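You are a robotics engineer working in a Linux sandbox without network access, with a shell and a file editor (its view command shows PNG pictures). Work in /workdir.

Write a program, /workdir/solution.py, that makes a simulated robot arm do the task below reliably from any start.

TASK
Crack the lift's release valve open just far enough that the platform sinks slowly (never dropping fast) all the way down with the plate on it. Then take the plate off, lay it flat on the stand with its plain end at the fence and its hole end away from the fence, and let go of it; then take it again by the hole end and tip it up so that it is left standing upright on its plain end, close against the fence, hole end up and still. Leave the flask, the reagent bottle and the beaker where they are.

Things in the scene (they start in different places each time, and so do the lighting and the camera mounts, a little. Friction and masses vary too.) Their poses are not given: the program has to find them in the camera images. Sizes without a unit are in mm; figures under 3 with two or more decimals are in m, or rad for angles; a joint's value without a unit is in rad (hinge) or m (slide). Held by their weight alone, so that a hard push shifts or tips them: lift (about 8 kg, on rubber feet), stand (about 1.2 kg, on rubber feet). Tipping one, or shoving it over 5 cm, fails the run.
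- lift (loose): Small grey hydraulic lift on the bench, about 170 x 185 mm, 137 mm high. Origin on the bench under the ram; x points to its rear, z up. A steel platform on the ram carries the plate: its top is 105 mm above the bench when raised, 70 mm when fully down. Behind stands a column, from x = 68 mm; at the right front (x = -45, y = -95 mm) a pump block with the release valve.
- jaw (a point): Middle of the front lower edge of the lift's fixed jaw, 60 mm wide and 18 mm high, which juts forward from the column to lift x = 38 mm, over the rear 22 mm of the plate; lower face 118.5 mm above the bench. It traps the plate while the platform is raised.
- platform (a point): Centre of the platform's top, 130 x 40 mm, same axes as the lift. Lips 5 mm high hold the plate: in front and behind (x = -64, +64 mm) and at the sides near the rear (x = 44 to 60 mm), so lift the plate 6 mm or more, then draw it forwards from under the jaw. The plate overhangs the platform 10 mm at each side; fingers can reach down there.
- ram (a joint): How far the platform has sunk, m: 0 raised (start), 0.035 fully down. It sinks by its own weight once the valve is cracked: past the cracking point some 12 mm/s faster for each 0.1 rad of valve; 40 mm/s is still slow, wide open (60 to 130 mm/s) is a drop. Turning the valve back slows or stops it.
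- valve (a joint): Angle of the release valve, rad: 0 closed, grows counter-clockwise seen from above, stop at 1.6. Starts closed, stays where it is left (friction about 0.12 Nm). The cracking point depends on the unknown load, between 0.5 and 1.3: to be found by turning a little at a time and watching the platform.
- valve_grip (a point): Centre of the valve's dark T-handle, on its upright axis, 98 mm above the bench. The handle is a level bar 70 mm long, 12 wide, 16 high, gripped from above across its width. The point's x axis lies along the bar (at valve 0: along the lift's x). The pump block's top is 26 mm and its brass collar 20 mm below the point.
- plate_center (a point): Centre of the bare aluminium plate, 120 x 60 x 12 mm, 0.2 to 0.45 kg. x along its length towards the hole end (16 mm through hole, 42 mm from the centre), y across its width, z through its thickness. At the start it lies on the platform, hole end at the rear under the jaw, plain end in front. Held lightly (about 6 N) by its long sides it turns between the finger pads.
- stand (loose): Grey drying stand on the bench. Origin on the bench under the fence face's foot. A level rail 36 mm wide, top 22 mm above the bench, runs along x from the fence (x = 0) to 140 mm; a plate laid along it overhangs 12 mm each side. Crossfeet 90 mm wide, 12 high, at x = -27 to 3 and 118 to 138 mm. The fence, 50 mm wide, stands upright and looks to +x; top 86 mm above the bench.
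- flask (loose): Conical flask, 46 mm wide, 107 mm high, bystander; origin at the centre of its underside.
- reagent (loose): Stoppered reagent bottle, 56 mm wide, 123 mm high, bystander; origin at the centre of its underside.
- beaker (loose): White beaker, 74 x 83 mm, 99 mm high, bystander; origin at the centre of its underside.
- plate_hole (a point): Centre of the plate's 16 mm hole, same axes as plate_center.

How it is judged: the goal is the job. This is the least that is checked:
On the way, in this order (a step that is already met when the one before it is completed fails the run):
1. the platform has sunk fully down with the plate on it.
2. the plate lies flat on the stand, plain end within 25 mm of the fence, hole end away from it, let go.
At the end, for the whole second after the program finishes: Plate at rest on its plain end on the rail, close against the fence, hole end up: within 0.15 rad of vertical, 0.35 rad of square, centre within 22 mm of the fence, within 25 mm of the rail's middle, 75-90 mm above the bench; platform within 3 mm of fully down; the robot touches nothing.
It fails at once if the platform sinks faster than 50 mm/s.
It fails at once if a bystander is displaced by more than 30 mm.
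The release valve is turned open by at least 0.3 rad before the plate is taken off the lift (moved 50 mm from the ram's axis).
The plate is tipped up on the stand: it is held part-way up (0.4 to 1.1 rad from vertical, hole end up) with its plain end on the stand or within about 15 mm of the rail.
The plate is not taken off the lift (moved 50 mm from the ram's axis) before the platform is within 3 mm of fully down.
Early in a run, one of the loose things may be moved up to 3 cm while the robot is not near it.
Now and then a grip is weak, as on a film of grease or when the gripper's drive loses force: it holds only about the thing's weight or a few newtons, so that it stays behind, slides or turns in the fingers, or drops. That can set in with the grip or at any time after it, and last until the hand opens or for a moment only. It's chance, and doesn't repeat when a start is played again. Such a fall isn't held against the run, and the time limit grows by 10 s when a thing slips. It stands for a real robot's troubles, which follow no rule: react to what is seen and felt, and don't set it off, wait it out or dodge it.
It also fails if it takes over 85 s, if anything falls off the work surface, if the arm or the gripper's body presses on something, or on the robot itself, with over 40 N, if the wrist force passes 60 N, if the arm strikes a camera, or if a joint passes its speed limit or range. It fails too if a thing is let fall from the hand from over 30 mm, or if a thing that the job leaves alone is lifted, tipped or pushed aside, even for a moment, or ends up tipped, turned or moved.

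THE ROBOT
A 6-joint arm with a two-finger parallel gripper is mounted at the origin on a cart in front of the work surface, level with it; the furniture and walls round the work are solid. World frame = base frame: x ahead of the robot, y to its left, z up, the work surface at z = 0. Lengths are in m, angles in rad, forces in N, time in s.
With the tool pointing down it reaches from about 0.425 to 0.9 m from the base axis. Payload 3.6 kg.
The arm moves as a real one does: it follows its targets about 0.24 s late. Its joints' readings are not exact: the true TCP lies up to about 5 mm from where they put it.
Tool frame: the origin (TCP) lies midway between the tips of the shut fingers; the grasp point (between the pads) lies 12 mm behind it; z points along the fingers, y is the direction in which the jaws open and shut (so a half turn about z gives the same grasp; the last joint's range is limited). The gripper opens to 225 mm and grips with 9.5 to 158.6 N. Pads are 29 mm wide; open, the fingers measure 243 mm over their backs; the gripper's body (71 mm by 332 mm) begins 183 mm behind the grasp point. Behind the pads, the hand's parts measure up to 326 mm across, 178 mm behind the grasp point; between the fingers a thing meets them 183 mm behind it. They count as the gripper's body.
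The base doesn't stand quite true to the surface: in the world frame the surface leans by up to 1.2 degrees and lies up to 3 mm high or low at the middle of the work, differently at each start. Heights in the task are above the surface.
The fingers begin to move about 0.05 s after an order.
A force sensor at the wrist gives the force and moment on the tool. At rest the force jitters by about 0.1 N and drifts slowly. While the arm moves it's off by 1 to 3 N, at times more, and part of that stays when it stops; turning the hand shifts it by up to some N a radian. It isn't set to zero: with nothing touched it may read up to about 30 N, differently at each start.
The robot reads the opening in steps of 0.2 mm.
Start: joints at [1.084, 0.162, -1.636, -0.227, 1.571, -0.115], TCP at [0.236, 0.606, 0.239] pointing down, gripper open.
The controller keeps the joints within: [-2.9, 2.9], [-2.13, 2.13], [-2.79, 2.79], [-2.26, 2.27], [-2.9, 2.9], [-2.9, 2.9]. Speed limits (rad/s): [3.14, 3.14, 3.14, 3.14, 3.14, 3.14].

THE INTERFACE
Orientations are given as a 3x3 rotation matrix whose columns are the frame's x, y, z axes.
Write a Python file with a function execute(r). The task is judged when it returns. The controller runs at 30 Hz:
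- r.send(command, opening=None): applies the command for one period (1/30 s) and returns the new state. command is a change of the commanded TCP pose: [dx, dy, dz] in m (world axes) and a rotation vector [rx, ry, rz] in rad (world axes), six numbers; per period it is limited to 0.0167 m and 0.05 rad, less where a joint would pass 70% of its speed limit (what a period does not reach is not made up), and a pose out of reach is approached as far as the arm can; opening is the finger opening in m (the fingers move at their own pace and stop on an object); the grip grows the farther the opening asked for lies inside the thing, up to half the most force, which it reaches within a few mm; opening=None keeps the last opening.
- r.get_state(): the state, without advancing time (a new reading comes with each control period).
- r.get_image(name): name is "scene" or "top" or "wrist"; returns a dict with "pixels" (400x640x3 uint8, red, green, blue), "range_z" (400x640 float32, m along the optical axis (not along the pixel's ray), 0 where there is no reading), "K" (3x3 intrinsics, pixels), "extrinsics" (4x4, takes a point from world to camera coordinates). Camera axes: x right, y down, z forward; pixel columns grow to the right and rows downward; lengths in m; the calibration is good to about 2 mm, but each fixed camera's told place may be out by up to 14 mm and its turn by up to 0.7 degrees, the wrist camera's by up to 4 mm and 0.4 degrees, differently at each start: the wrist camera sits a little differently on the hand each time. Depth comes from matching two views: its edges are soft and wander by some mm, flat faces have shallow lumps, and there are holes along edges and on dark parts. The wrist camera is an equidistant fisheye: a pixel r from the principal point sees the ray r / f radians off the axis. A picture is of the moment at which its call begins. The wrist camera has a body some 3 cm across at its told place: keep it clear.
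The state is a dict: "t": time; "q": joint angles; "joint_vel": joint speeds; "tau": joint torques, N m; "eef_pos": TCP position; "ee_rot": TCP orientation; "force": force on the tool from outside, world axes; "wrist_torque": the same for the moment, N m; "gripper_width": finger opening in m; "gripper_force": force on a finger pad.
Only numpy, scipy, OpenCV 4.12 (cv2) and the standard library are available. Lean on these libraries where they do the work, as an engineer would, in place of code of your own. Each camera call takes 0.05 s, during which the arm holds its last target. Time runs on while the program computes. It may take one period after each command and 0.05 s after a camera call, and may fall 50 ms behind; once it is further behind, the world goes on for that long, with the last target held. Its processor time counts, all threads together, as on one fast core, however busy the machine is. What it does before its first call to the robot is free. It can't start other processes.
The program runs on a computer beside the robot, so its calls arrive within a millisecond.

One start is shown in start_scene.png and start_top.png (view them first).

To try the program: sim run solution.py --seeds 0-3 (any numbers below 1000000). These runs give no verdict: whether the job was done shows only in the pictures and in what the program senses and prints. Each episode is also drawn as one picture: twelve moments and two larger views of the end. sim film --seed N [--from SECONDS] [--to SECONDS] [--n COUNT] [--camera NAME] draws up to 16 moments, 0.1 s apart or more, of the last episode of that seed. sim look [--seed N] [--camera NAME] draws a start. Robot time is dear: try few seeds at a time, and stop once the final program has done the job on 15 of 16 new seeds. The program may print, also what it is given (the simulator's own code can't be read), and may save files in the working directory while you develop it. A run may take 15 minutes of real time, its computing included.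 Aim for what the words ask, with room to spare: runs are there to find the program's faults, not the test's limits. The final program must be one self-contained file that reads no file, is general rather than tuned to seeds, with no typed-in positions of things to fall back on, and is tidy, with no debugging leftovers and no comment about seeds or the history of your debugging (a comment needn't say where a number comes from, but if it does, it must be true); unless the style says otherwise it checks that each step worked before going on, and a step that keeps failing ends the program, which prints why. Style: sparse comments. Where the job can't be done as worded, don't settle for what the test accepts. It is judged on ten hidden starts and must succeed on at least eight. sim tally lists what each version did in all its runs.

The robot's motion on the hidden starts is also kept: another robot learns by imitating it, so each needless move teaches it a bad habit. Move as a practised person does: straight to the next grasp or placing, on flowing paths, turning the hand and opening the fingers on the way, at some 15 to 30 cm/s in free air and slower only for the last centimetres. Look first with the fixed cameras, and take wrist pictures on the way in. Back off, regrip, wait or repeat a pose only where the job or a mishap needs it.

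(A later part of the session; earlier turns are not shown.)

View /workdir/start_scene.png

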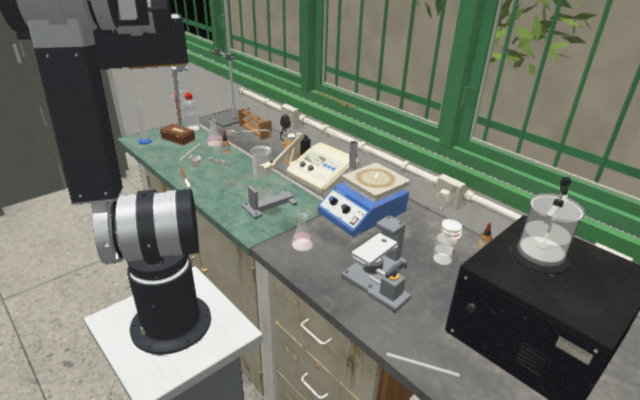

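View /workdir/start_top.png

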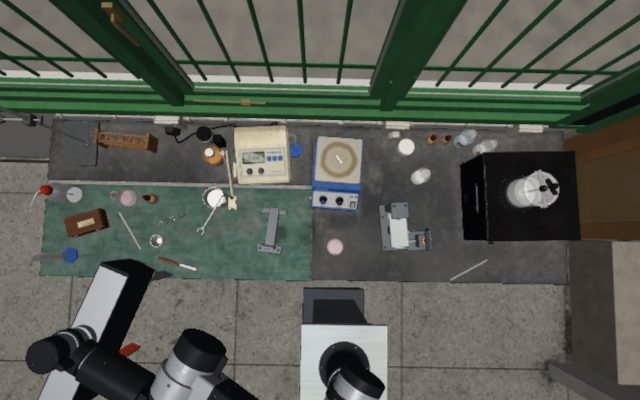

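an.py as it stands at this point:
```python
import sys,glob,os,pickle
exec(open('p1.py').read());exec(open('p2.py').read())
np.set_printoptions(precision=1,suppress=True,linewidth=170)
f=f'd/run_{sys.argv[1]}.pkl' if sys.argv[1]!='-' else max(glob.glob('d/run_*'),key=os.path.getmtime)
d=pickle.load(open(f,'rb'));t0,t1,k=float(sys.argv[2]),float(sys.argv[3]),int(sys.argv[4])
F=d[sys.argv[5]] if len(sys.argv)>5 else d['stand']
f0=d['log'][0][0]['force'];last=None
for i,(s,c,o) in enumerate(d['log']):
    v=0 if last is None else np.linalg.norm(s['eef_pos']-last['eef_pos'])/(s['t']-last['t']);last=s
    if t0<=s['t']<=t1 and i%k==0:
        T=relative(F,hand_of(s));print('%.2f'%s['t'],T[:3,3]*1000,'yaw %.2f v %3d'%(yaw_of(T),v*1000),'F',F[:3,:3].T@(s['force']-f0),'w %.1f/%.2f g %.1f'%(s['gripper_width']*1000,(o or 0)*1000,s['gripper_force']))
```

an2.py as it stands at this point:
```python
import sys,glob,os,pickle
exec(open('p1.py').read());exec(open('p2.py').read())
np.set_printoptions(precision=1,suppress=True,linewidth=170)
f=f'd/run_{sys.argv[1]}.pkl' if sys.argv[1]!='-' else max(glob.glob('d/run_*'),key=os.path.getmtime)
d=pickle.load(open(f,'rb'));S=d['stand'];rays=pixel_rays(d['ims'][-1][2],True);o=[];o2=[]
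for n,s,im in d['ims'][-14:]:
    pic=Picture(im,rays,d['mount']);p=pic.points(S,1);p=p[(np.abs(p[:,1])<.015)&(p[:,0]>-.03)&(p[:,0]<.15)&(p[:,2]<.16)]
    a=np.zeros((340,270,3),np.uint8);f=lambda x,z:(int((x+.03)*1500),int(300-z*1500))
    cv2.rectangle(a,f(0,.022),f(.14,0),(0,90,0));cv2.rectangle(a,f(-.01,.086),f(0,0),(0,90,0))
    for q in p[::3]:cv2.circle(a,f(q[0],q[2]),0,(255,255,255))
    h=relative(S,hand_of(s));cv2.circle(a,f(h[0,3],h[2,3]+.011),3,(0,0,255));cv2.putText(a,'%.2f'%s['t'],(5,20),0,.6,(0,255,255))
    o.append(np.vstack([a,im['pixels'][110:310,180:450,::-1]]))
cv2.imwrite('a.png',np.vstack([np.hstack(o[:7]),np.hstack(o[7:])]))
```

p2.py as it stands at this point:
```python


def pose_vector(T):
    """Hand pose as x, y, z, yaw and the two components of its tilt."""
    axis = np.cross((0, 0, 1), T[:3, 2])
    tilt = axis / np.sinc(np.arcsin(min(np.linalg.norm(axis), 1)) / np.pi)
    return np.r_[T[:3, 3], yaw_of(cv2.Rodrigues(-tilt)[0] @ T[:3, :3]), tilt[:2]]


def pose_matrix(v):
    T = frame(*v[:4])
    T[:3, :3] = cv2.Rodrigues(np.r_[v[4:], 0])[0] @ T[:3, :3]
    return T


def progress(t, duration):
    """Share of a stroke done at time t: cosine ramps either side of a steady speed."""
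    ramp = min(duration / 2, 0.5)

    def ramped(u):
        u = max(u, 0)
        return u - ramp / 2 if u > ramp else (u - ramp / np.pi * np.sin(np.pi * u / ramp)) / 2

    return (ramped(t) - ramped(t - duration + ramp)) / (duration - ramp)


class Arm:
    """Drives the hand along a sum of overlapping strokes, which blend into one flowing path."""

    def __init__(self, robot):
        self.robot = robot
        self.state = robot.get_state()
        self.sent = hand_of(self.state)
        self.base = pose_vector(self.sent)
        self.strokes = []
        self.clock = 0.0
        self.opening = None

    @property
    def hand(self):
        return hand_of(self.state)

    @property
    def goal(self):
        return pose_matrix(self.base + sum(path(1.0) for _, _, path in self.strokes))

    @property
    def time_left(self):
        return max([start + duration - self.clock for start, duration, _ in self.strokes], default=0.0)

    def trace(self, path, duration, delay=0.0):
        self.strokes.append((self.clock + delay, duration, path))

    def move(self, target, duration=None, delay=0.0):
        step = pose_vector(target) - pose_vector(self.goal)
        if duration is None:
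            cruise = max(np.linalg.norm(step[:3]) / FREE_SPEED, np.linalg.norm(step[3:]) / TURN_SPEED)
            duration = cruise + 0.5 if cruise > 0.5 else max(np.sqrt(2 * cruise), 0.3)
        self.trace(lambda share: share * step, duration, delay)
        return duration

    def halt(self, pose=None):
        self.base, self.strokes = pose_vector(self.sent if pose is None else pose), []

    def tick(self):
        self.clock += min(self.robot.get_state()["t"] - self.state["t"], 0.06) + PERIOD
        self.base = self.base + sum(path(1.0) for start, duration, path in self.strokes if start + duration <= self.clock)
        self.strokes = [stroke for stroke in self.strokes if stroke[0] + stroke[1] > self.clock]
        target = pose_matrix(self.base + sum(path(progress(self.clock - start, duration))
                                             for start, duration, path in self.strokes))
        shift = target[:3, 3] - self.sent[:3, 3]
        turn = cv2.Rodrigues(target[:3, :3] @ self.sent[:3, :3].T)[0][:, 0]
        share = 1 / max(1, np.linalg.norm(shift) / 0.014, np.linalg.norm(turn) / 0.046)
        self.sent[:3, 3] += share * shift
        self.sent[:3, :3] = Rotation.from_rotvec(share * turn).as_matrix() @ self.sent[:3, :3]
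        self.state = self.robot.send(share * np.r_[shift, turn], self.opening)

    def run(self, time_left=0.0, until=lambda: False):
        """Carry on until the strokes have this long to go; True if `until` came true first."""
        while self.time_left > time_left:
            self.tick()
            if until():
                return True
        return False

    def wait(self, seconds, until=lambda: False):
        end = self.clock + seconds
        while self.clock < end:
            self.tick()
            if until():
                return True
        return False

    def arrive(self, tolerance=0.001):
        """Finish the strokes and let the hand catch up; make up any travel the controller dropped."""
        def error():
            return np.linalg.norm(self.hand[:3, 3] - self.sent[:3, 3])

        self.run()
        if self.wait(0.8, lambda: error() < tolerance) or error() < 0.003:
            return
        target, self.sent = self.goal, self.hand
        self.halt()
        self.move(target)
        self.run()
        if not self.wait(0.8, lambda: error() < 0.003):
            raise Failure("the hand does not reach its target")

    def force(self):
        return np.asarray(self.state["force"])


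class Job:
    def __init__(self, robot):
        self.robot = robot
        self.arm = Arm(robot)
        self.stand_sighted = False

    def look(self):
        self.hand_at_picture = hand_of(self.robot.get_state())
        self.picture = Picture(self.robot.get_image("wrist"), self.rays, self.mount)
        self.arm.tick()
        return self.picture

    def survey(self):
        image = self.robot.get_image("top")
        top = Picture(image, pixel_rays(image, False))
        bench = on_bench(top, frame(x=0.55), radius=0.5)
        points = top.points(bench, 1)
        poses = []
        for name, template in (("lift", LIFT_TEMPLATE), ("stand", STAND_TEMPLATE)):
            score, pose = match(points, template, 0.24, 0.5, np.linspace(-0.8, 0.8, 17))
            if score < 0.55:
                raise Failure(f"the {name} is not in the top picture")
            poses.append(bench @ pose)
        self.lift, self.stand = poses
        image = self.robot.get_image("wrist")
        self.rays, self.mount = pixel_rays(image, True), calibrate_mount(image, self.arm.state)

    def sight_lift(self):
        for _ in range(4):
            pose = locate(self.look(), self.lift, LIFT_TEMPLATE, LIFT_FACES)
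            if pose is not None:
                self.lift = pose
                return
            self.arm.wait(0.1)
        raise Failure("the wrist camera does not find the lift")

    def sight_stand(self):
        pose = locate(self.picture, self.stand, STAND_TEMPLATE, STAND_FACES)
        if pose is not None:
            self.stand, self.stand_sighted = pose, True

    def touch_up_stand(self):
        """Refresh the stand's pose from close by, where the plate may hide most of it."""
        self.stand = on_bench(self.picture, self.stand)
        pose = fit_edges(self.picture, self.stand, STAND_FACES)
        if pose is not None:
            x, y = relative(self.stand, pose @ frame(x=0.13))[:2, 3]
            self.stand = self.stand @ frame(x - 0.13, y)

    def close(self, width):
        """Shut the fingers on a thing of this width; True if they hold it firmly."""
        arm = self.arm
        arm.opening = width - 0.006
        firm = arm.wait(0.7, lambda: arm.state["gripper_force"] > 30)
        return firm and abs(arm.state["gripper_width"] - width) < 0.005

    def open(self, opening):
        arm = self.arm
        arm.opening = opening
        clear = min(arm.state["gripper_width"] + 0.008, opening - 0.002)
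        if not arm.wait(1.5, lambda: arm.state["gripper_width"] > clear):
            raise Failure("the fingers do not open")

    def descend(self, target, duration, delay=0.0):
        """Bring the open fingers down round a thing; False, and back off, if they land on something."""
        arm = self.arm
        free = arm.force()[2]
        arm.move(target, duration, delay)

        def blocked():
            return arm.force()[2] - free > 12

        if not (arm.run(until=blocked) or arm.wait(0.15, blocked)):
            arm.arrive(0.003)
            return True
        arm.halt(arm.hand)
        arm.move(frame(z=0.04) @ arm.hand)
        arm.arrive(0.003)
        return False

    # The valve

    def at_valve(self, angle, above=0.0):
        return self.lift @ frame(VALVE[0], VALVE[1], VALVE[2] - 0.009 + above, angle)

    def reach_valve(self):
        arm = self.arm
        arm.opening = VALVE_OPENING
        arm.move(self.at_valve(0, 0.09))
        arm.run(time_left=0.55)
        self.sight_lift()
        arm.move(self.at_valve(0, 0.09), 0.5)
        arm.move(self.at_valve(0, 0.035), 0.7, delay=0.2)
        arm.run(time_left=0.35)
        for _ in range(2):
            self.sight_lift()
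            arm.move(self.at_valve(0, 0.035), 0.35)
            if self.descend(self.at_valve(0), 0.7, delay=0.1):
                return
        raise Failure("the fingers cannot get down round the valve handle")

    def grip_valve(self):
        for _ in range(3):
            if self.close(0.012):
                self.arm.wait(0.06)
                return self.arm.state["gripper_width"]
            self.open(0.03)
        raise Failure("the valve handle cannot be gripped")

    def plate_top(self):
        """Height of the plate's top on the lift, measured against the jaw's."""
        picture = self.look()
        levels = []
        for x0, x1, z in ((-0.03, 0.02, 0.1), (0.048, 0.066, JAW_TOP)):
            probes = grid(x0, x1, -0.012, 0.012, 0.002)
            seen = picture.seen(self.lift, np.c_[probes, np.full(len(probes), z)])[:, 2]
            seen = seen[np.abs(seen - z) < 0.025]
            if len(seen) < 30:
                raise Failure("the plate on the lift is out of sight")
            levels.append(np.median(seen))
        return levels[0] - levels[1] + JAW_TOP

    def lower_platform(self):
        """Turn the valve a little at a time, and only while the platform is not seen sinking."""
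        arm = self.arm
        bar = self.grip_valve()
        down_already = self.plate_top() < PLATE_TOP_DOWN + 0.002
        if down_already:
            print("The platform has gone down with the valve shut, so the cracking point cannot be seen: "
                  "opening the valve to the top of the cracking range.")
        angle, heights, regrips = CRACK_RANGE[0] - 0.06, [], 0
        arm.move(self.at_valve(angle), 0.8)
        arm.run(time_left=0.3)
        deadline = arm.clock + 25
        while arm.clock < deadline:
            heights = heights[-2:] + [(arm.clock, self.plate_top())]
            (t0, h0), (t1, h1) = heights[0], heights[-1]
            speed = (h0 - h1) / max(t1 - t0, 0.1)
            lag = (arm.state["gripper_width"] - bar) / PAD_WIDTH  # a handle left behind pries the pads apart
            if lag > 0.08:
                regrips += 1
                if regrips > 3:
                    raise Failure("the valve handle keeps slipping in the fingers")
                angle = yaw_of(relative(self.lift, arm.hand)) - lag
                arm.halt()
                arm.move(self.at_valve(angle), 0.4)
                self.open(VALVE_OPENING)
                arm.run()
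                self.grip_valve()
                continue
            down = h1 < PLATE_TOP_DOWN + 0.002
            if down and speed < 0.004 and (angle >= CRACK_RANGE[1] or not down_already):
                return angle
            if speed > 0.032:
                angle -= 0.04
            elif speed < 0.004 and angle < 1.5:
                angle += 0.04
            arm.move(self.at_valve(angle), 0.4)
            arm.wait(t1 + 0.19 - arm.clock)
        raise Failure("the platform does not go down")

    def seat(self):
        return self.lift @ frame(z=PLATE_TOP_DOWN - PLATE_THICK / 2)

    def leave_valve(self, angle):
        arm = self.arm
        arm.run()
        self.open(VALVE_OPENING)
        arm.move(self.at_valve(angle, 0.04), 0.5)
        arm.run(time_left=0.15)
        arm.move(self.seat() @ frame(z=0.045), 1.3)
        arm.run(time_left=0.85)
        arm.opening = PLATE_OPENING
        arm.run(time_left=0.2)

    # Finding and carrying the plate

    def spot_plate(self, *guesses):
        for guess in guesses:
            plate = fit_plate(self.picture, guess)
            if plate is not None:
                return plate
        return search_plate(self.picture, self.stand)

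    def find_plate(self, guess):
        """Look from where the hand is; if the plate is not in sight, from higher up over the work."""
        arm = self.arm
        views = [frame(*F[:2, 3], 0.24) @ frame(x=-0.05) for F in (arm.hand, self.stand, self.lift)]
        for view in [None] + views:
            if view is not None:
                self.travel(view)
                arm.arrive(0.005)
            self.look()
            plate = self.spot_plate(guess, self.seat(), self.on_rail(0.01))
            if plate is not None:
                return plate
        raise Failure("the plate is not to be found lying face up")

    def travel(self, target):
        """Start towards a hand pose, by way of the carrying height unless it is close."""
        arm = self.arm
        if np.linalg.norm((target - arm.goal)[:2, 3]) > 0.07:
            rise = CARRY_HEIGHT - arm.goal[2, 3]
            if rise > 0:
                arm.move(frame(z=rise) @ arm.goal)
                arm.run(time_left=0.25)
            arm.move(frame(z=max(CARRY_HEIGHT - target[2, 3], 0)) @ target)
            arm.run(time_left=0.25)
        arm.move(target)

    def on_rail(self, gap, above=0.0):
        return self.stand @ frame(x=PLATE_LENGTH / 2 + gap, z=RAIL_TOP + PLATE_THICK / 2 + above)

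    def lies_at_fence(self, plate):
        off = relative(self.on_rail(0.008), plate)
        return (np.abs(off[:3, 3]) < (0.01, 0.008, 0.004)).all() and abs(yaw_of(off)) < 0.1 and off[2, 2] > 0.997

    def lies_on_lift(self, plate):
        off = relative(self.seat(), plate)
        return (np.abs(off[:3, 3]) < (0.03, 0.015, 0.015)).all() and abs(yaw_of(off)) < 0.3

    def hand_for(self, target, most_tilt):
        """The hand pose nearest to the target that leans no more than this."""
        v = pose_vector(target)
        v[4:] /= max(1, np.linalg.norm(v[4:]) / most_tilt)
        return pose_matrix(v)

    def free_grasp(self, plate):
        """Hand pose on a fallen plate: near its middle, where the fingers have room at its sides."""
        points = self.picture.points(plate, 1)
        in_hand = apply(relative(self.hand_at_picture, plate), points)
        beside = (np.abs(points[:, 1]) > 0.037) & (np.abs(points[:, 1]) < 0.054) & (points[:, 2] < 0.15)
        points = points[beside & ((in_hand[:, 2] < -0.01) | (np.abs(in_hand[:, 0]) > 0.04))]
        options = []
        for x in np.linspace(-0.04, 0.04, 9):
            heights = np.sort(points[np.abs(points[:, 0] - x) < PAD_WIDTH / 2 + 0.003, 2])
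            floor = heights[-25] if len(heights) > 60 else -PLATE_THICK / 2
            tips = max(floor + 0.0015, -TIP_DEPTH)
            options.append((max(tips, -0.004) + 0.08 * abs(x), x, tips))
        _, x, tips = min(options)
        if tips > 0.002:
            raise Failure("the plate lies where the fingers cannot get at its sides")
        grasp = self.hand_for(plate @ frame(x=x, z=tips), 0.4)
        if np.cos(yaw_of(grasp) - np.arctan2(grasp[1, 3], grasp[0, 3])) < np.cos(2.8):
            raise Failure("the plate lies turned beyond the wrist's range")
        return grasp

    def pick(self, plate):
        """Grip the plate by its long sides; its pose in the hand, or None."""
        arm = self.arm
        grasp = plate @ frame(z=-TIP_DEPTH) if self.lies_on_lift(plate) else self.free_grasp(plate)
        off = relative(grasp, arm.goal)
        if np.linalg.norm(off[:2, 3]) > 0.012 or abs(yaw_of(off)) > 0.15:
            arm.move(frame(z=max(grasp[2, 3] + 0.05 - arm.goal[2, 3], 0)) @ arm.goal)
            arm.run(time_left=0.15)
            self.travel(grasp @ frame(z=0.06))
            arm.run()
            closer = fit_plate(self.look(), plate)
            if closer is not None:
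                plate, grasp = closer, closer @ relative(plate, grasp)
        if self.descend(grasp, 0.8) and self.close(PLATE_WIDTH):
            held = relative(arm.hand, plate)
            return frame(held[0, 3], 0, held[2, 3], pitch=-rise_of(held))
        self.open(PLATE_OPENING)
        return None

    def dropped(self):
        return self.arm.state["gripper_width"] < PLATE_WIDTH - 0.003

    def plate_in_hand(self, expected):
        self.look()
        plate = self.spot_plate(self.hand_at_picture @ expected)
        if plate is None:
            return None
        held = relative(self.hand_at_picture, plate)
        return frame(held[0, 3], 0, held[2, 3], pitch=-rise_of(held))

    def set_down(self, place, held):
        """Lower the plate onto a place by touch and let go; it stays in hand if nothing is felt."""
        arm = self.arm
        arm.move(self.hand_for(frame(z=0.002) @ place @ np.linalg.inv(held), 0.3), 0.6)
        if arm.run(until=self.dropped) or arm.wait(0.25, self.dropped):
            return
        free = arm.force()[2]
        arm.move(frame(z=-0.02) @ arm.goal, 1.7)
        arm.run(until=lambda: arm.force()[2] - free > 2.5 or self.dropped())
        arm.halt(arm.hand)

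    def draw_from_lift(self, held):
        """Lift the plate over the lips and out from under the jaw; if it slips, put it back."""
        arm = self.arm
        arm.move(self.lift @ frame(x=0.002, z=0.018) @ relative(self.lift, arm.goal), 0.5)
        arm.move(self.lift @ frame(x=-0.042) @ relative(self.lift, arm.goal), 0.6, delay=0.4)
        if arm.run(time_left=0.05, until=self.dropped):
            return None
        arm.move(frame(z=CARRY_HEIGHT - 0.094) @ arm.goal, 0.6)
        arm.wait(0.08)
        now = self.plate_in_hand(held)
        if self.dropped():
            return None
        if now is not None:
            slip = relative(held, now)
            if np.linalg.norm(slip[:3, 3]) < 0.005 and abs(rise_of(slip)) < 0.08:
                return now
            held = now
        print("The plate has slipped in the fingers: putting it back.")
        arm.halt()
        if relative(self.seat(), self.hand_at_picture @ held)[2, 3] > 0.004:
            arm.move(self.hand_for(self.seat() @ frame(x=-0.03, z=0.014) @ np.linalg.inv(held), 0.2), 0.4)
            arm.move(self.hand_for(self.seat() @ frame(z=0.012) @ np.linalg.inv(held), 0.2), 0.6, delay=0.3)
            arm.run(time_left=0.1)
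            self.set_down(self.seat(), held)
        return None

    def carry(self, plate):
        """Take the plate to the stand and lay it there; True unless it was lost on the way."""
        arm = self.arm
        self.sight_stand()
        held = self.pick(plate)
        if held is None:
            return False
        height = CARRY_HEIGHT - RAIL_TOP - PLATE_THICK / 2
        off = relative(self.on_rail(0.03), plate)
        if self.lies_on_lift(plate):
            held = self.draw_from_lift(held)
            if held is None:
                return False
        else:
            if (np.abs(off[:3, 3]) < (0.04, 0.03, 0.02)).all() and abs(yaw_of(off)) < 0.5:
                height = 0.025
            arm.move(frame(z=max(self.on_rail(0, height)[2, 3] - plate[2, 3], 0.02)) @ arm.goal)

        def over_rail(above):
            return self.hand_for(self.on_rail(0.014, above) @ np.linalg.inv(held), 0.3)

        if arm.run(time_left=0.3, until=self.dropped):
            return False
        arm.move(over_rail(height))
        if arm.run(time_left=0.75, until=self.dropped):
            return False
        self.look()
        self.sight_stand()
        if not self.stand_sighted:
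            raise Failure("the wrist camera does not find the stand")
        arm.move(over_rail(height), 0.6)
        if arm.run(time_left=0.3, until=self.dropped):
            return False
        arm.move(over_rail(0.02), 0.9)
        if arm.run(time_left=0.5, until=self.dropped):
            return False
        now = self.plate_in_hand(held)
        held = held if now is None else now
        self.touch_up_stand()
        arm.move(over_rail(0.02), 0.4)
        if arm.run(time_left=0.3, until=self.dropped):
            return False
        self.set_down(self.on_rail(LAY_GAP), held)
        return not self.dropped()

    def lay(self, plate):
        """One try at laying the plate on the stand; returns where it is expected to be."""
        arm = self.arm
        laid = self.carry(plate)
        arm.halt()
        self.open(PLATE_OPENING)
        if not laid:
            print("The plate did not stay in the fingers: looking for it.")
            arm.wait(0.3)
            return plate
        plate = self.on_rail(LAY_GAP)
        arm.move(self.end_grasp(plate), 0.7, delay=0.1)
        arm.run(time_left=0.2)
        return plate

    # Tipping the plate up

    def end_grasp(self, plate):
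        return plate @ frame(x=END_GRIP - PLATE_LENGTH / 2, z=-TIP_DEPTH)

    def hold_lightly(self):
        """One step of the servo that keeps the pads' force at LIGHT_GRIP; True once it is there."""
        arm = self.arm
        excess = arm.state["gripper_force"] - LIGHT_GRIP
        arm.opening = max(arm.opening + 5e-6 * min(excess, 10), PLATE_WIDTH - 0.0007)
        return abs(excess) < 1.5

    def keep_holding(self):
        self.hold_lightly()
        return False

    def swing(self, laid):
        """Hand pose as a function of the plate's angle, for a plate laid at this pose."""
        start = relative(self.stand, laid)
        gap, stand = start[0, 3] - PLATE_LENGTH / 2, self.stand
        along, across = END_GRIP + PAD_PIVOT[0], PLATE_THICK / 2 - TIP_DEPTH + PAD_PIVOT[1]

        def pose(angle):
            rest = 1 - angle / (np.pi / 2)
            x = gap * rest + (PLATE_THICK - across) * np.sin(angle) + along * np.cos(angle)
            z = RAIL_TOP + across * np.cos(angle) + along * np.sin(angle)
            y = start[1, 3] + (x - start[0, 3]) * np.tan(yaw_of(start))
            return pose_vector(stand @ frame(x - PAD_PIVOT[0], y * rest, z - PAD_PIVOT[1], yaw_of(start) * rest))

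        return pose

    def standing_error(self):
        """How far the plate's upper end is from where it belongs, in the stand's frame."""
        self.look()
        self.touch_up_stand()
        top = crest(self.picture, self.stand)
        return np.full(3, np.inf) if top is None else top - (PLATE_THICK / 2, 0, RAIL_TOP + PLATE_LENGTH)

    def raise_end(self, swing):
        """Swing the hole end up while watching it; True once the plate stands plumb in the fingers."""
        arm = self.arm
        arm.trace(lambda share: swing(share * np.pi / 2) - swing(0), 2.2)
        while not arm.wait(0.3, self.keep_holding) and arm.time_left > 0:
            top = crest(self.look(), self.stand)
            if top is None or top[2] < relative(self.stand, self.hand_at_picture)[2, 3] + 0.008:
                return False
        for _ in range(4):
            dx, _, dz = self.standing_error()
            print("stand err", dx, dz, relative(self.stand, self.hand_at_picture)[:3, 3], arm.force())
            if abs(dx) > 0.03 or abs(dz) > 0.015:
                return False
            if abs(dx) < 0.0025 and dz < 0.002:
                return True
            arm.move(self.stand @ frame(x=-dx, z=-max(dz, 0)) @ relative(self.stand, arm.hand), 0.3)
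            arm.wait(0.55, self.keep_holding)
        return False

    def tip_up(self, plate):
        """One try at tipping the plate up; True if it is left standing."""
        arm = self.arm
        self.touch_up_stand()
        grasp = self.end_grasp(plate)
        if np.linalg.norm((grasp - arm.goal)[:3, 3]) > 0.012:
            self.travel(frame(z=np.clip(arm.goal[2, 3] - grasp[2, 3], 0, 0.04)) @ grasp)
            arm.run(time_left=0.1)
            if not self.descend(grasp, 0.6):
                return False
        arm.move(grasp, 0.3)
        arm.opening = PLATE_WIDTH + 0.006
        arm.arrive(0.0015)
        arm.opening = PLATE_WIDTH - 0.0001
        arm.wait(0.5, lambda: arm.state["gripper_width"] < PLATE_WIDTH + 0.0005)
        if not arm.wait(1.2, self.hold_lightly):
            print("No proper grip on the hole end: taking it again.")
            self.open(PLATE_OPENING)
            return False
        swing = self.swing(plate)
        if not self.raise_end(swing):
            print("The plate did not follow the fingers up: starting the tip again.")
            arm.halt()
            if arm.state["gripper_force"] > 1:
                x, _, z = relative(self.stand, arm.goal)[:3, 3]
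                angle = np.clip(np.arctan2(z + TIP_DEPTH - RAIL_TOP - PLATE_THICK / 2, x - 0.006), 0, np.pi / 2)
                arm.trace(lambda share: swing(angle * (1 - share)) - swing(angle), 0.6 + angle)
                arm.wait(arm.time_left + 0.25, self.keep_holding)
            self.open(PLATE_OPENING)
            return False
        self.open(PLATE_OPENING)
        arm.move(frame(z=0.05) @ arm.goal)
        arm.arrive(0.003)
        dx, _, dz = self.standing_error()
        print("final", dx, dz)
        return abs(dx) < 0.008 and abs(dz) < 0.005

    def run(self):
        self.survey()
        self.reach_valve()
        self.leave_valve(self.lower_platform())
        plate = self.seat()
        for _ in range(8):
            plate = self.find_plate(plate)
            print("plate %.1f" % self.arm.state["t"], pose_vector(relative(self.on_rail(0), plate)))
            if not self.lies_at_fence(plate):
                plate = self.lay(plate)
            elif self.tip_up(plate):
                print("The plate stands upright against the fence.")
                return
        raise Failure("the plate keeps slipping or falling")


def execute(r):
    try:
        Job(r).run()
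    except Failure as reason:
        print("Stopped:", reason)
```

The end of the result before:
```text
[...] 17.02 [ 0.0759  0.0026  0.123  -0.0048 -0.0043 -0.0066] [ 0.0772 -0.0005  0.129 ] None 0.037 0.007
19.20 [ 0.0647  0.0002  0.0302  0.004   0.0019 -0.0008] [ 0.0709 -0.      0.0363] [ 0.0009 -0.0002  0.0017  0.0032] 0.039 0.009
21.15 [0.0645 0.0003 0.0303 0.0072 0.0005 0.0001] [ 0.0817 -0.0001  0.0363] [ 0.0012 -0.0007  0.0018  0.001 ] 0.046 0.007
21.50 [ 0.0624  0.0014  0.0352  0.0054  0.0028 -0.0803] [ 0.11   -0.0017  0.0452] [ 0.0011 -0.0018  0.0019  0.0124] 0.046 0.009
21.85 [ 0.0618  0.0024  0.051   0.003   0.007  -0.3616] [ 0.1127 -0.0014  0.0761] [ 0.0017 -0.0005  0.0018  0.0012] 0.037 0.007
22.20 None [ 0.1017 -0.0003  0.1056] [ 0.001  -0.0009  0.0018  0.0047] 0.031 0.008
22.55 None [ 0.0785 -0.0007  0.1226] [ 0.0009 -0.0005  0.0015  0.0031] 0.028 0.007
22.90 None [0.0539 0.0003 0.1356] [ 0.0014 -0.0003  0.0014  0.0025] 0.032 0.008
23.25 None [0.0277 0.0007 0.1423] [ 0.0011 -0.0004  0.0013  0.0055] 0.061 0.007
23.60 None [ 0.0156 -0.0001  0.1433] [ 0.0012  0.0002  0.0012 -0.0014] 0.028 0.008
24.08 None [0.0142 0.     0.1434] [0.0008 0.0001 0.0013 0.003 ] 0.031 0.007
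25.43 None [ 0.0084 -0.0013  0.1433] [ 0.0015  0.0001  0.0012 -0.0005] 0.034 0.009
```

```bash
cd /workdir; df -h . | tail -1; sed -i 's/Lower the plate onto a place by touch and let go; it stays in hand if nothing is felt./Lower the plate onto a place until its weight is felt to rest there./' p2.py; cat p1.py p2.py rec.py > dev.py; sim run dev.py --seeds 2-5 | grep -v "cracking"
```

```text
/dev/vda        252G  2.0G   80G   3% /
seed 2: ran (26.45 s)
  peaks (forces smoothed over 0.04 s; joint_speed as a share of its limit): {'wrist_N': 21.39, 'joint_speed': 0.51}
  printed:
    plate 12.8 [ 0.0476 -0.4929  0.0378  0.0403 -0.0026  0.0008]
    plate 20.4 [ 0.0044  0.0009  0.0012  0.006  -0.0009 -0.003 ]
    stand err 0.004645177215337753 0.0005455510616302617 [0.0065 0.0006 0.1181] [ -0.3389  -1.7033 -10.011 ]
    stand err -0.0023617983739823104 0.00045964586734772994 [-0.0006  0.0002  0.1175] [ 3.422  -4.0099 -9.4804]
    final 0.005526175774633884 0.0003151046037674077
    The plate stands upright against the fence.
    tag 414 t 25.15
seed 3: ran (38.92 s, 0.05 s of it while the program computed)
  peaks (forces smoothed over 0.04 s; joint_speed as a share of its limit): {'wrist_N': 16.56, 'joint_speed': 0.49}
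  printed:
    plate 11.2 [-0.1508  0.5     0.0419  0.1202  0.0082  0.0017]
    plate 18.9 [ 0.0053  0.0001  0.0015  0.0054 -0.0021  0.0014]
    The plate did not follow the fingers up: starting the tip again.
    plate 21.9 [ 0.0096 -0.0011  0.0006  0.0176  0.001   0.003 ]
    The plate did not follow the fingers up: starting the tip again.
    plate 23.9 [ 0.0062  0.0002  0.0003  0.0094 -0.0022 -0.0005]
    stand err 0.004816496796905994 0.0007906304597854741 [ 0.0064 -0.0007  0.1176] [ 4.8115 -2.0297  5.274 ]
    stand err -0.004543096357025206 0.0006875889301300175 [-0.0018  0.0001  0.1169] [ 9.1083 -2.4274  7.2594]
    stand err -0.004617809265851975 0.0006326036453247197 [-0.0019  0.0001  0.1168] [ 8.3104 -1.8862  8.886 ]
    stand err -0.004717567417770624 0.0006589936017990239 [-0.0022  0.0002  0.1165] [ 6.8378 -1.8394 12.1153]
    The plate did not follow the fingers up: starting the tip again.
    plate 33.1 [ 0.0179  0.0001  0.0017  0.0035 -0.0036  0.0027]
    stand err -0.0006039677597582341 0.0009542452096939213 [ 0.0013 -0.0004  0.1179] [ 9.0212 -2.1242  5.9577]
    final 0.005269493959844112 0.0007492797374725468
    The plate stands upright against the fence.
    tag 5019 t 37.5667
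seed 4: ran (48.35 s, 0.05 s of it while the program computed)
  peaks (forces smoothed over 0.04 s; joint_speed as a share of its limit): {'wrist_N': 15.6, 'joint_speed': 0.5}
  printed:
    plate 12.8 [ 0.0473 -0.4654  0.0568 -0.0662 -0.0017 -0.0067]
    plate 20.1 [ 0.0054  0.0008  0.0012  0.0058 -0.0003 -0.0038]
    stand err 0.005003851890563965 0.0007027732133865483 [0.007  0.0001 0.1184] [-12.1896   1.6546  -0.4596]
    stand err -0.003167658992111683 0.0005670683383941777 [-0.0006 -0.      0.1179] [-8.0657 -1.4876  2.67  ]
    stand err -0.003474615229293704 0.0005766646862030156 [-0.0009  0.0001  0.1179] [-8.1751 -1.3608  2.6093]
    stand err -0.0034693218246102334 0.0004517929553985722 [-0.0008  0.      0.1178] [-8.0907 -1.2931  2.6516]
    The plate did not follow the fingers up: starting the tip again.
    plate 28.4 [ 0.0171  0.0033  0.0019 -0.0055 -0.0021  0.0003]
    stand err 0.004735264979302883 0.0006232159137725957 [0.0069 0.0005 0.1186] [-12.3746   0.3739  -0.0338]
    stand err -0.004339828685857356 0.0005605118274688847 [-0.0015  0.0005  0.1181] [-8.58   -1.6688  1.8856]
    stand err -0.004624430736526847 0.0005046473741531499 [-0.0016  0.0006  0.1181] [-8.6963 -1.4621  1.6824]
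    stand err -0.004414568137377501 0.0005141990184784062 [-0.0015  0.0004  0.1181] [-8.8082 -1.3916  1.6983]
    The plate did not follow the fingers up: starting the tip again.
    plate 36.8 [ 0.0266  0.0049  0.002  -0.0126  0.0011 -0.0013]
    plate 42.7 [ 0.005   0.0005  0.0007  0.0064  0.0001 -0.004 ]
    stand err 0.00029102485254406917 0.0005169259309768803 [ 0.0025 -0.0001  0.1182] [-8.469   0.4335 -0.4013]
    final 0.003135838598012924 0.0005641924142837651
    The plate stands upright against the fence.
    tag 12522 t 47.0
seed 5: ran (24.12 s, 0.06 s of it while the program computed)
  peaks (forces smoothed over 0.04 s; joint_speed as a share of its limit): {'wrist_N': 13.97, 'joint_speed': 0.48}
  printed:
    plate 11.2 [-0.2233  0.4332  0.0507  0.111   0.0079  0.0049]
    plate 18.6 [ 0.0043  0.0005  0.0018  0.0064 -0.0009  0.0026]
    stand err 0.002351800963282585 0.0009252773523330815 [ 0.0061 -0.0001  0.1179] [  4.3549 -12.9416  -3.5091]
    final 0.004421641170978546 0.0009306864738464482
    The plate stands upright against the fence.
    tag 2414 t 22.7667
seed 2 drawn, picture: /workdir/pics/film_17_2.png
seed 3 drawn, picture: /workdir/pics/film_17_3.png
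seed 4 drawn, picture: /workdir/pics/film_17_4.png
seed 5 drawn, picture: /workdir/pics/film_17_5.png
4 run
```

```bash
cd /workdir; python3 an.py 5019 18 29 3; python3 an2.py 414
```

View /workdir/a.png

```text
18.03 [64.5 -0.  18.2] yaw -0.00 v  11 F [-2.1  0.3  7.2] w 59.5/82.00 g 79.2
18.13 [64.6 -0.1 17.1] yaw -0.00 v  20 F [ 0.3 -1.4 -0. ] w 66.0/82.00 g 0.0
18.23 [64.1  0.1 15.9] yaw -0.00 v   9 F [ 0.7 -0.6 -0.3] w 78.0/82.00 g 0.0
18.33 [64.   0.1 15.4] yaw -0.00 v   3 F [ 0.5 -0.3 -0. ] w 81.5/82.00 g 0.0
18.43 [64.   0.1 15.2] yaw -0.00 v   2 F [ 0.6 -0.5  0.2] w 82.0/82.00 g 0.0
18.53 [63.6  0.3 14.4] yaw -0.00 v  14 F [ 0.9 -0.4  0.5] w 82.0/82.00 g 0.0
18.63 [65.6 -0.6 13.5] yaw -0.00 v  58 F [-1.7 -0.9 -0.3] w 82.0/82.00 g 0.0
18.73 [73.8 -1.5 14.5] yaw 0.00 v  92 F [-0.5 -0.3 -1.2] w 82.0/82.00 g 0.0
18.88 [89.8 -1.  15.7] yaw 0.00 v 103 F [ 1.1 -0.  -0.8] w 82.0/66.00 g 0.0
18.98 [98.4 -0.3 16.3] yaw 0.00 v  79 F [0.6 0.2 0.1] w 75.6/66.00 g 0.0
19.08 [104.1   0.3  16.8] yaw 0.00 v  48 F [ 0.9 -0.4 -0.7] w 67.4/66.00 g 0.0
19.18 [107.4   1.   17.4] yaw 0.00 v  28 F [ 0.3 -1.1 -0.6] w 66.2/66.00 g 0.0
19.28 [109.1   1.5  17.9] yaw 0.00 v  14 F [ 0.2 -0.7  0. ] w 66.0/66.00 g 0.0
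19.38 [109.7   1.5  18.2] yaw 0.01 v   6 F [ 0.3 -0.6 -0.2] w 63.2/59.90 g 0.0
19.48 [109.8   1.   18.3] yaw 0.01 v   2 F [ 0.3 -1.1 -1. ] w 60.3/59.90 g 0.2
19.58 [109.8   1.   18.3] yaw 0.01 v   0 F [-0.5 -0.3 -0.3] w 60.1/59.91 g 8.1
19.68 [109.8   1.   18.3] yaw 0.01 v   0 F [-0.4  0.1 -0.4] w 60.1/59.94 g 7.5
19.78 [109.8   0.9  18.3] yaw 0.01 v   0 F [ 1.  -0.4 -0.5] w 60.1/59.97 g 6.6
19.93 [108.8   1.1  18.3] yaw 0.01 v  19 F [ 0.4 -0.8 -2. ] w 60.1/59.98 g 6.2
20.03 [107.1   1.6  21.6] yaw 0.01 v  58 F [-1.1 -0.5 -4.2] w 60.1/59.98 g 3.9
20.13 [107.3   1.7  30.4] yaw 0.01 v  96 F [ 0.1 -0.8 -2.6] w 60.0/59.95 g 0.5
20.28 [105.9   2.4  45.2] yaw 0.01 v  99 F [-0.2 -0.  -2.6] w 60.0/59.88 g 2.2
20.38 [103.5   2.1  53.9] yaw 0.00 v  90 F [ 0.4 -1.2 -2.8] w 60.0/59.85 g 2.5
20.48 [101.1   1.3  60.9] yaw 0.00 v  61 F [-0.2 -0.3 -0.5] w 59.8/59.81 g 3.1
20.58 [99.8  0.7 63.9] yaw 0.00 v  20 F [ 0.2 -0.  -1.2] w 59.8/59.78 g 3.7
20.68 [99.6  0.5 64.1] yaw 0.00 v   1 F [ 0.1 -0.4 -2.4] w 59.8/59.75 g 4.3
20.78 [100.    0.3  62.9] yaw 0.00 v  29 F [-0.8  0.1 -1.1] w 59.8/59.74 g 4.7
20.88 [102.5  -0.7  57.9] yaw 0.00 v  67 F [-0.   0.5 -0.3] w 59.8/59.73 g 5.1
20.98 [105.3  -2.   50.6] yaw 0.00 v  82 F [-0.3  0.2 -1.5] w 59.8/59.72 g 5.6
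21.08 [108.7  -2.6  43. ] yaw 0.00 v  82 F [-1.1 -0.5 -1.5] w 59.8/59.73 g 5.9
21.18 [112.4  -2.7  36.3] yaw 0.01 v  72 F [ 1.7  0.1 -0.1] w 59.8/59.73 g 5.9
21.28 [114.3  -2.5  30.5] yaw 0.01 v  50 F [-3.8 -0.8 17. ] w 59.8/59.75 g 8.5
21.38 [115.6  -2.5  26.6] yaw 0.01 v  36 F [-1.2 -2.3 15.3] w 60.0/59.79 g 8.0
21.48 [115.8  -2.5  24. ] yaw 0.01 v  20 F [ 0.3 -2.3 13.6] w 60.0/59.82 g 7.0
21.58 [115.9  -2.5  22.7] yaw 0.01 v  10 F [ 0.3 -3.4 12.6] w 60.0/59.84 g 6.1
21.68 [115.9  -2.5  22.1] yaw 0.01 v   4 F [ 0.5 -3.5 11.9] w 60.0/82.00 g 5.8
21.78 [114.4  -1.7  20.4] yaw 0.01 v  27 F [ 0.2 -0.4 -0.5] w 66.3/82.00 g 0.0
21.93 [112.6  -0.6  18.6] yaw 0.01 v  13 F [-0.  -0.3 -0. ] w 80.8/66.00 g 0.0
22.03 [111.9  -0.2  18.1] yaw 0.01 v   6 F [ 0.2  0.2 -0.8] w 75.5/66.00 g 0.0
22.13 [111.8  -0.1  17.9] yaw 0.01 v   3 F [ 0.4 -0.6 -0.3] w 67.4/66.00 g 0.0
22.23 [110.6   0.3  16.6] yaw 0.01 v  33 F [ 0.3 -0.6  0.1] w 66.2/66.00 g 0.0
22.33 [109.7   0.6  15.6] yaw 0.01 v   7 F [-0.7  0.5 -0.6] w 66.0/66.00 g 0.0
22.43 [111.3   0.   16.6] yaw 0.01 v  20 F [ 0.  -0.6 -0. ] w 66.0/66.00 g 0.0
22.53 [112.5  -0.3  17.4] yaw 0.02 v  12 F [ 0.6 -0.7 -0.1] w 66.0/66.00 g 0.0
22.63 [113.3  -0.1  17.8] yaw 0.02 v   6 F [ 0.3 -0.4 -0.1] w 66.0/66.00 g 0.0
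22.73 [113.7  -0.   18.1] yaw 0.02 v   3 F [ 0.3 -0.  -0.2] w 65.6/59.90 g 0.0
22.83 [113.9  -0.1  18.2] yaw 0.02 v   1 F [ 0.4 -0.7 -0.9] w 60.8/59.90 g 0.2
22.93 [113.9  -0.3  18.2] yaw 0.02 v   0 F [ 0.3  0.2 -0.6] w 60.1/59.90 g 8.4
23.03 [113.9  -0.5  18.2] yaw 0.02 v   3 F [ 0.6  0.1 -1.2] w 60.1/59.95 g 8.4
23.13 [113.8  -0.8  18.2] yaw 0.02 v   2 F [ 0.7  0.3 -0.9] w 60.1/59.99 g 7.3
23.28 [113.3  -0.9  18.2] yaw 0.02 v   4 F [ 3.1 -0.4  1.5] w 60.1/60.01 g 6.6
23.38 [111.2  -0.4  19.6] yaw 0.02 v  38 F [ 0.4 -0.4 -5.1] w 60.1/60.02 g 5.3
23.48 [110.9  -0.6  27.2] yaw 0.02 v  89 F [ 0.3  0.4 -3.6] w 60.1/60.00 g 2.9
23.58 [110.4  -1.   37.2] yaw 0.01 v 103 F [ 0.5 -0.6 -1.5] w 60.0/59.94 g 0.0
23.73 [107.5  -1.3  51.4] yaw 0.01 v  87 F [ 1.2 -0.6 -0.5] w 60.4/82.00 g 0.0
23.83 [104.8  -1.4  59.4] yaw 0.01 v  76 F [0.1 0.4 0.8] w 70.4/82.00 g 0.0
23.98 [102.7  -1.6  65.4] yaw 0.01 v  24 F [-0.  -0.4 -0.1] w 81.4/82.00 g 0.0
24.08 [102.2  -1.5  66.4] yaw 0.01 v   5 F [0.4 0.2 0.3] w 82.0/82.00 g 0.0
24.18 [102.2  -1.5  66.4] yaw 0.01 v   1 F [-2.4  0.6  0.2] w 82.0/82.00 g 0.0
24.28 [104.   -1.9  64.2] yaw 0.01 v  41 F [ 0.  -0.2 -0.6] w 82.0/82.00 g 0.0
24.38 [107.5  -1.5  61.3] yaw 0.01 v  45 F [0.4 0.1 0.5] w 82.0/82.00 g 0.0
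24.48 [110.6  -1.2  57. ] yaw 0.01 v  57 F [-0.9 -0.2  0.3] w 82.0/82.00 g 0.0
24.58 [115.1  -1.8  51.3] yaw 0.01 v  80 F [ 1.7 -0.7  3.2] w 82.0/82.00 g 0.0
24.68 [114.6  -1.2  40. ] yaw 0.01 v 125 F [ 1.7 -1.4  0.3] w 82.0/82.00 g 0.0
24.78 [112.6  -0.6  29.3] yaw 0.01 v  95 F [ 0.2 -0.3 -1.4] w 82.0/82.00 g 0.0
24.88 [111.5  -0.4  23.1] yaw 0.01 v  47 F [-0.1 -0.3 -0.8] w 82.0/82.00 g 0.0
24.98 [111.2  -0.4  20.4] yaw 0.01 v  19 F [-0.1  0.5 -1. ] w 82.0/82.00 g 0.0
25.08 [111.   -0.4  19.3] yaw 0.01 v   8 F [ 0.2  0.3 -0.6] w 79.0/66.00 g 0.0
25.18 [110.9  -0.4  18.8] yaw 0.01 v   3 F [ 0.5 -0.  -0.1] w 68.8/66.00 g 0.0
25.28 [110.8  -0.4  18.5] yaw 0.01 v   2 F [ 0.3  0.  -0.4] w 66.3/66.00 g 0.0
25.38 [110.7  -0.4  18.4] yaw 0.01 v   1 F [ 0.4  0.2 -0.3] w 65.6/59.90 g 0.0
25.48 [110.7  -0.4  18.3] yaw 0.01 v   2 F [ 0.7 -0.8 -0.3] w 60.8/59.90 g 0.3
25.58 [110.6  -0.5  18.3] yaw 0.01 v   0 F [ 0.2 -0.7  0. ] w 60.1/59.89 g 6.0
25.68 [110.6  -0.5  18.3] yaw 0.01 v   0 F [ 0.2 -0.7  0.4] w 60.0/59.91 g 7.1
25.78 [110.6  -0.5  18.3] yaw 0.01 v   0 F [ 0.2 -0.5  0.5] w 60.1/59.93 g 6.5
25.88 [110.6  -0.5  18.3] yaw 0.01 v   0 F [ 0.2 -0.6  0.5] w 60.1/59.94 g 6.0
26.03 [108.8   0.2  18.4] yaw 0.01 v  34 F [ 0.7 -0.7 -4.4] w 60.1/59.94 g 5.7
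26.13 [105.4   1.5  22.2] yaw 0.01 v  63 F [-0.5  1.1 -4.6] w 60.0/59.94 g 3.2
26.23 [105.1   1.8  31.3] yaw 0.01 v 104 F [ 0.2 -0.  -2.8] w 60.0/59.90 g 2.5
26.38 [104.7   2.1  47.1] yaw 0.01 v  98 F [ 1.8 -0.7 -2.5] w 60.0/59.87 g 4.4
26.48 [102.1   1.5  56.2] yaw 0.01 v  99 F [ 0.9 -0.6 -3.7] w 60.0/59.86 g 4.9
26.58 [98.7  0.5 66.1] yaw 0.00 v 107 F [-0.3 -0.6 -2.9] w 60.0/59.85 g 5.2
26.73 [94.3 -1.7 81.7] yaw 0.00 v 109 F [ 0.8 -1.6 -0.9] w 60.0/59.85 g 5.4
26.83 [88.4 -2.  88.5] yaw 0.00 v  95 F [ 1.6  0.1 -2.2] w 60.0/59.84 g 5.4
26.93 [79.8 -1.6 94. ] yaw 0.00 v 103 F [ 0.7  0.1 -4. ] w 60.0/59.84 g 5.4
27.03 [71.1 -1.4 99.5] yaw 0.00 v 101 F [ 1.  -1.  -3.3] w 60.0/59.84 g 5.4
27.18 [ 58.6  -1.3 106.4] yaw 0.00 v  85 F [ 1.7 -0.7 -3.3] w 60.0/59.84 g 5.4
27.28 [ 49.9  -1.4 110.7] yaw 0.00 v 100 F [ 1.4  0.8 -0.6] w 60.0/59.84 g 5.4
27.38 [ 40.3  -1.4 114.1] yaw 0.00 v 102 F [2.3 0.2 2. ] w 60.0/59.84 g 5.4
27.53 [ 25.8  -1.4 117.1] yaw 0.00 v  91 F [ 0.9 -0.6  2.1] w 60.0/59.84 g 5.4
27.63 [ 17.3  -1.4 117.9] yaw 0.00 v  84 F [ 1.8 -0.9  3.2] w 60.0/59.84 g 5.4
27.73 [ 10.   -1.3 118.1] yaw 0.00 v  66 F [ 0.6 -1.2  4.6] w 60.0/59.84 g 5.5
27.88 [  3.5  -1.1 117.8] yaw -0.00 v  35 F [ 0.3 -2.   4.5] w 60.0/59.84 g 5.6
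27.98 [  1.8  -1.  117.7] yaw -0.00 v  11 F [ 4.3 -1.9  2.7] w 60.0/59.84 g 5.5
28.08 [  1.   -0.9 117.7] yaw -0.00 v   7 F [ 4.7 -1.8  3.9] w 60.0/59.84 g 5.5
28.18 [  0.1  -0.8 117.5] yaw -0.00 v  10 F [ 5.2 -2.   5.2] w 60.0/59.84 g 5.5
28.28 [ -1.   -0.7 117.4] yaw -0.00 v   9 F [ 4.8 -2.   6.1] w 60.0/59.84 g 5.5
28.38 [ -1.6  -0.6 117.2] yaw -0.00 v   5 F [ 4.5 -1.9  6.4] w 60.0/59.84 g 5.5
28.53 [ -2.   -0.5 117.1] yaw -0.00 v   2 F [ 4.6 -1.8  6.4] w 60.0/59.84 g 5.5
28.63 [ -2.1  -0.5 117.1] yaw -0.00 v   1 F [ 4.4 -1.8  6.3] w 60.0/59.84 g 5.5
28.73 [ -2.1  -0.5 117.1] yaw -0.00 v   0 F [ 4.8 -1.7  6.5] w 60.0/59.84 g 5.5
28.83 [ -2.1  -0.5 117.1] yaw -0.00 v   0 F [ 4.8 -1.7  6.4] w 60.0/59.84 g 5.5
28.93 [ -2.1  -0.5 117.1] yaw -0.00 v   0 F [ 4.7 -1.7  6.4] w 60.0/59.84 g 5.5
```

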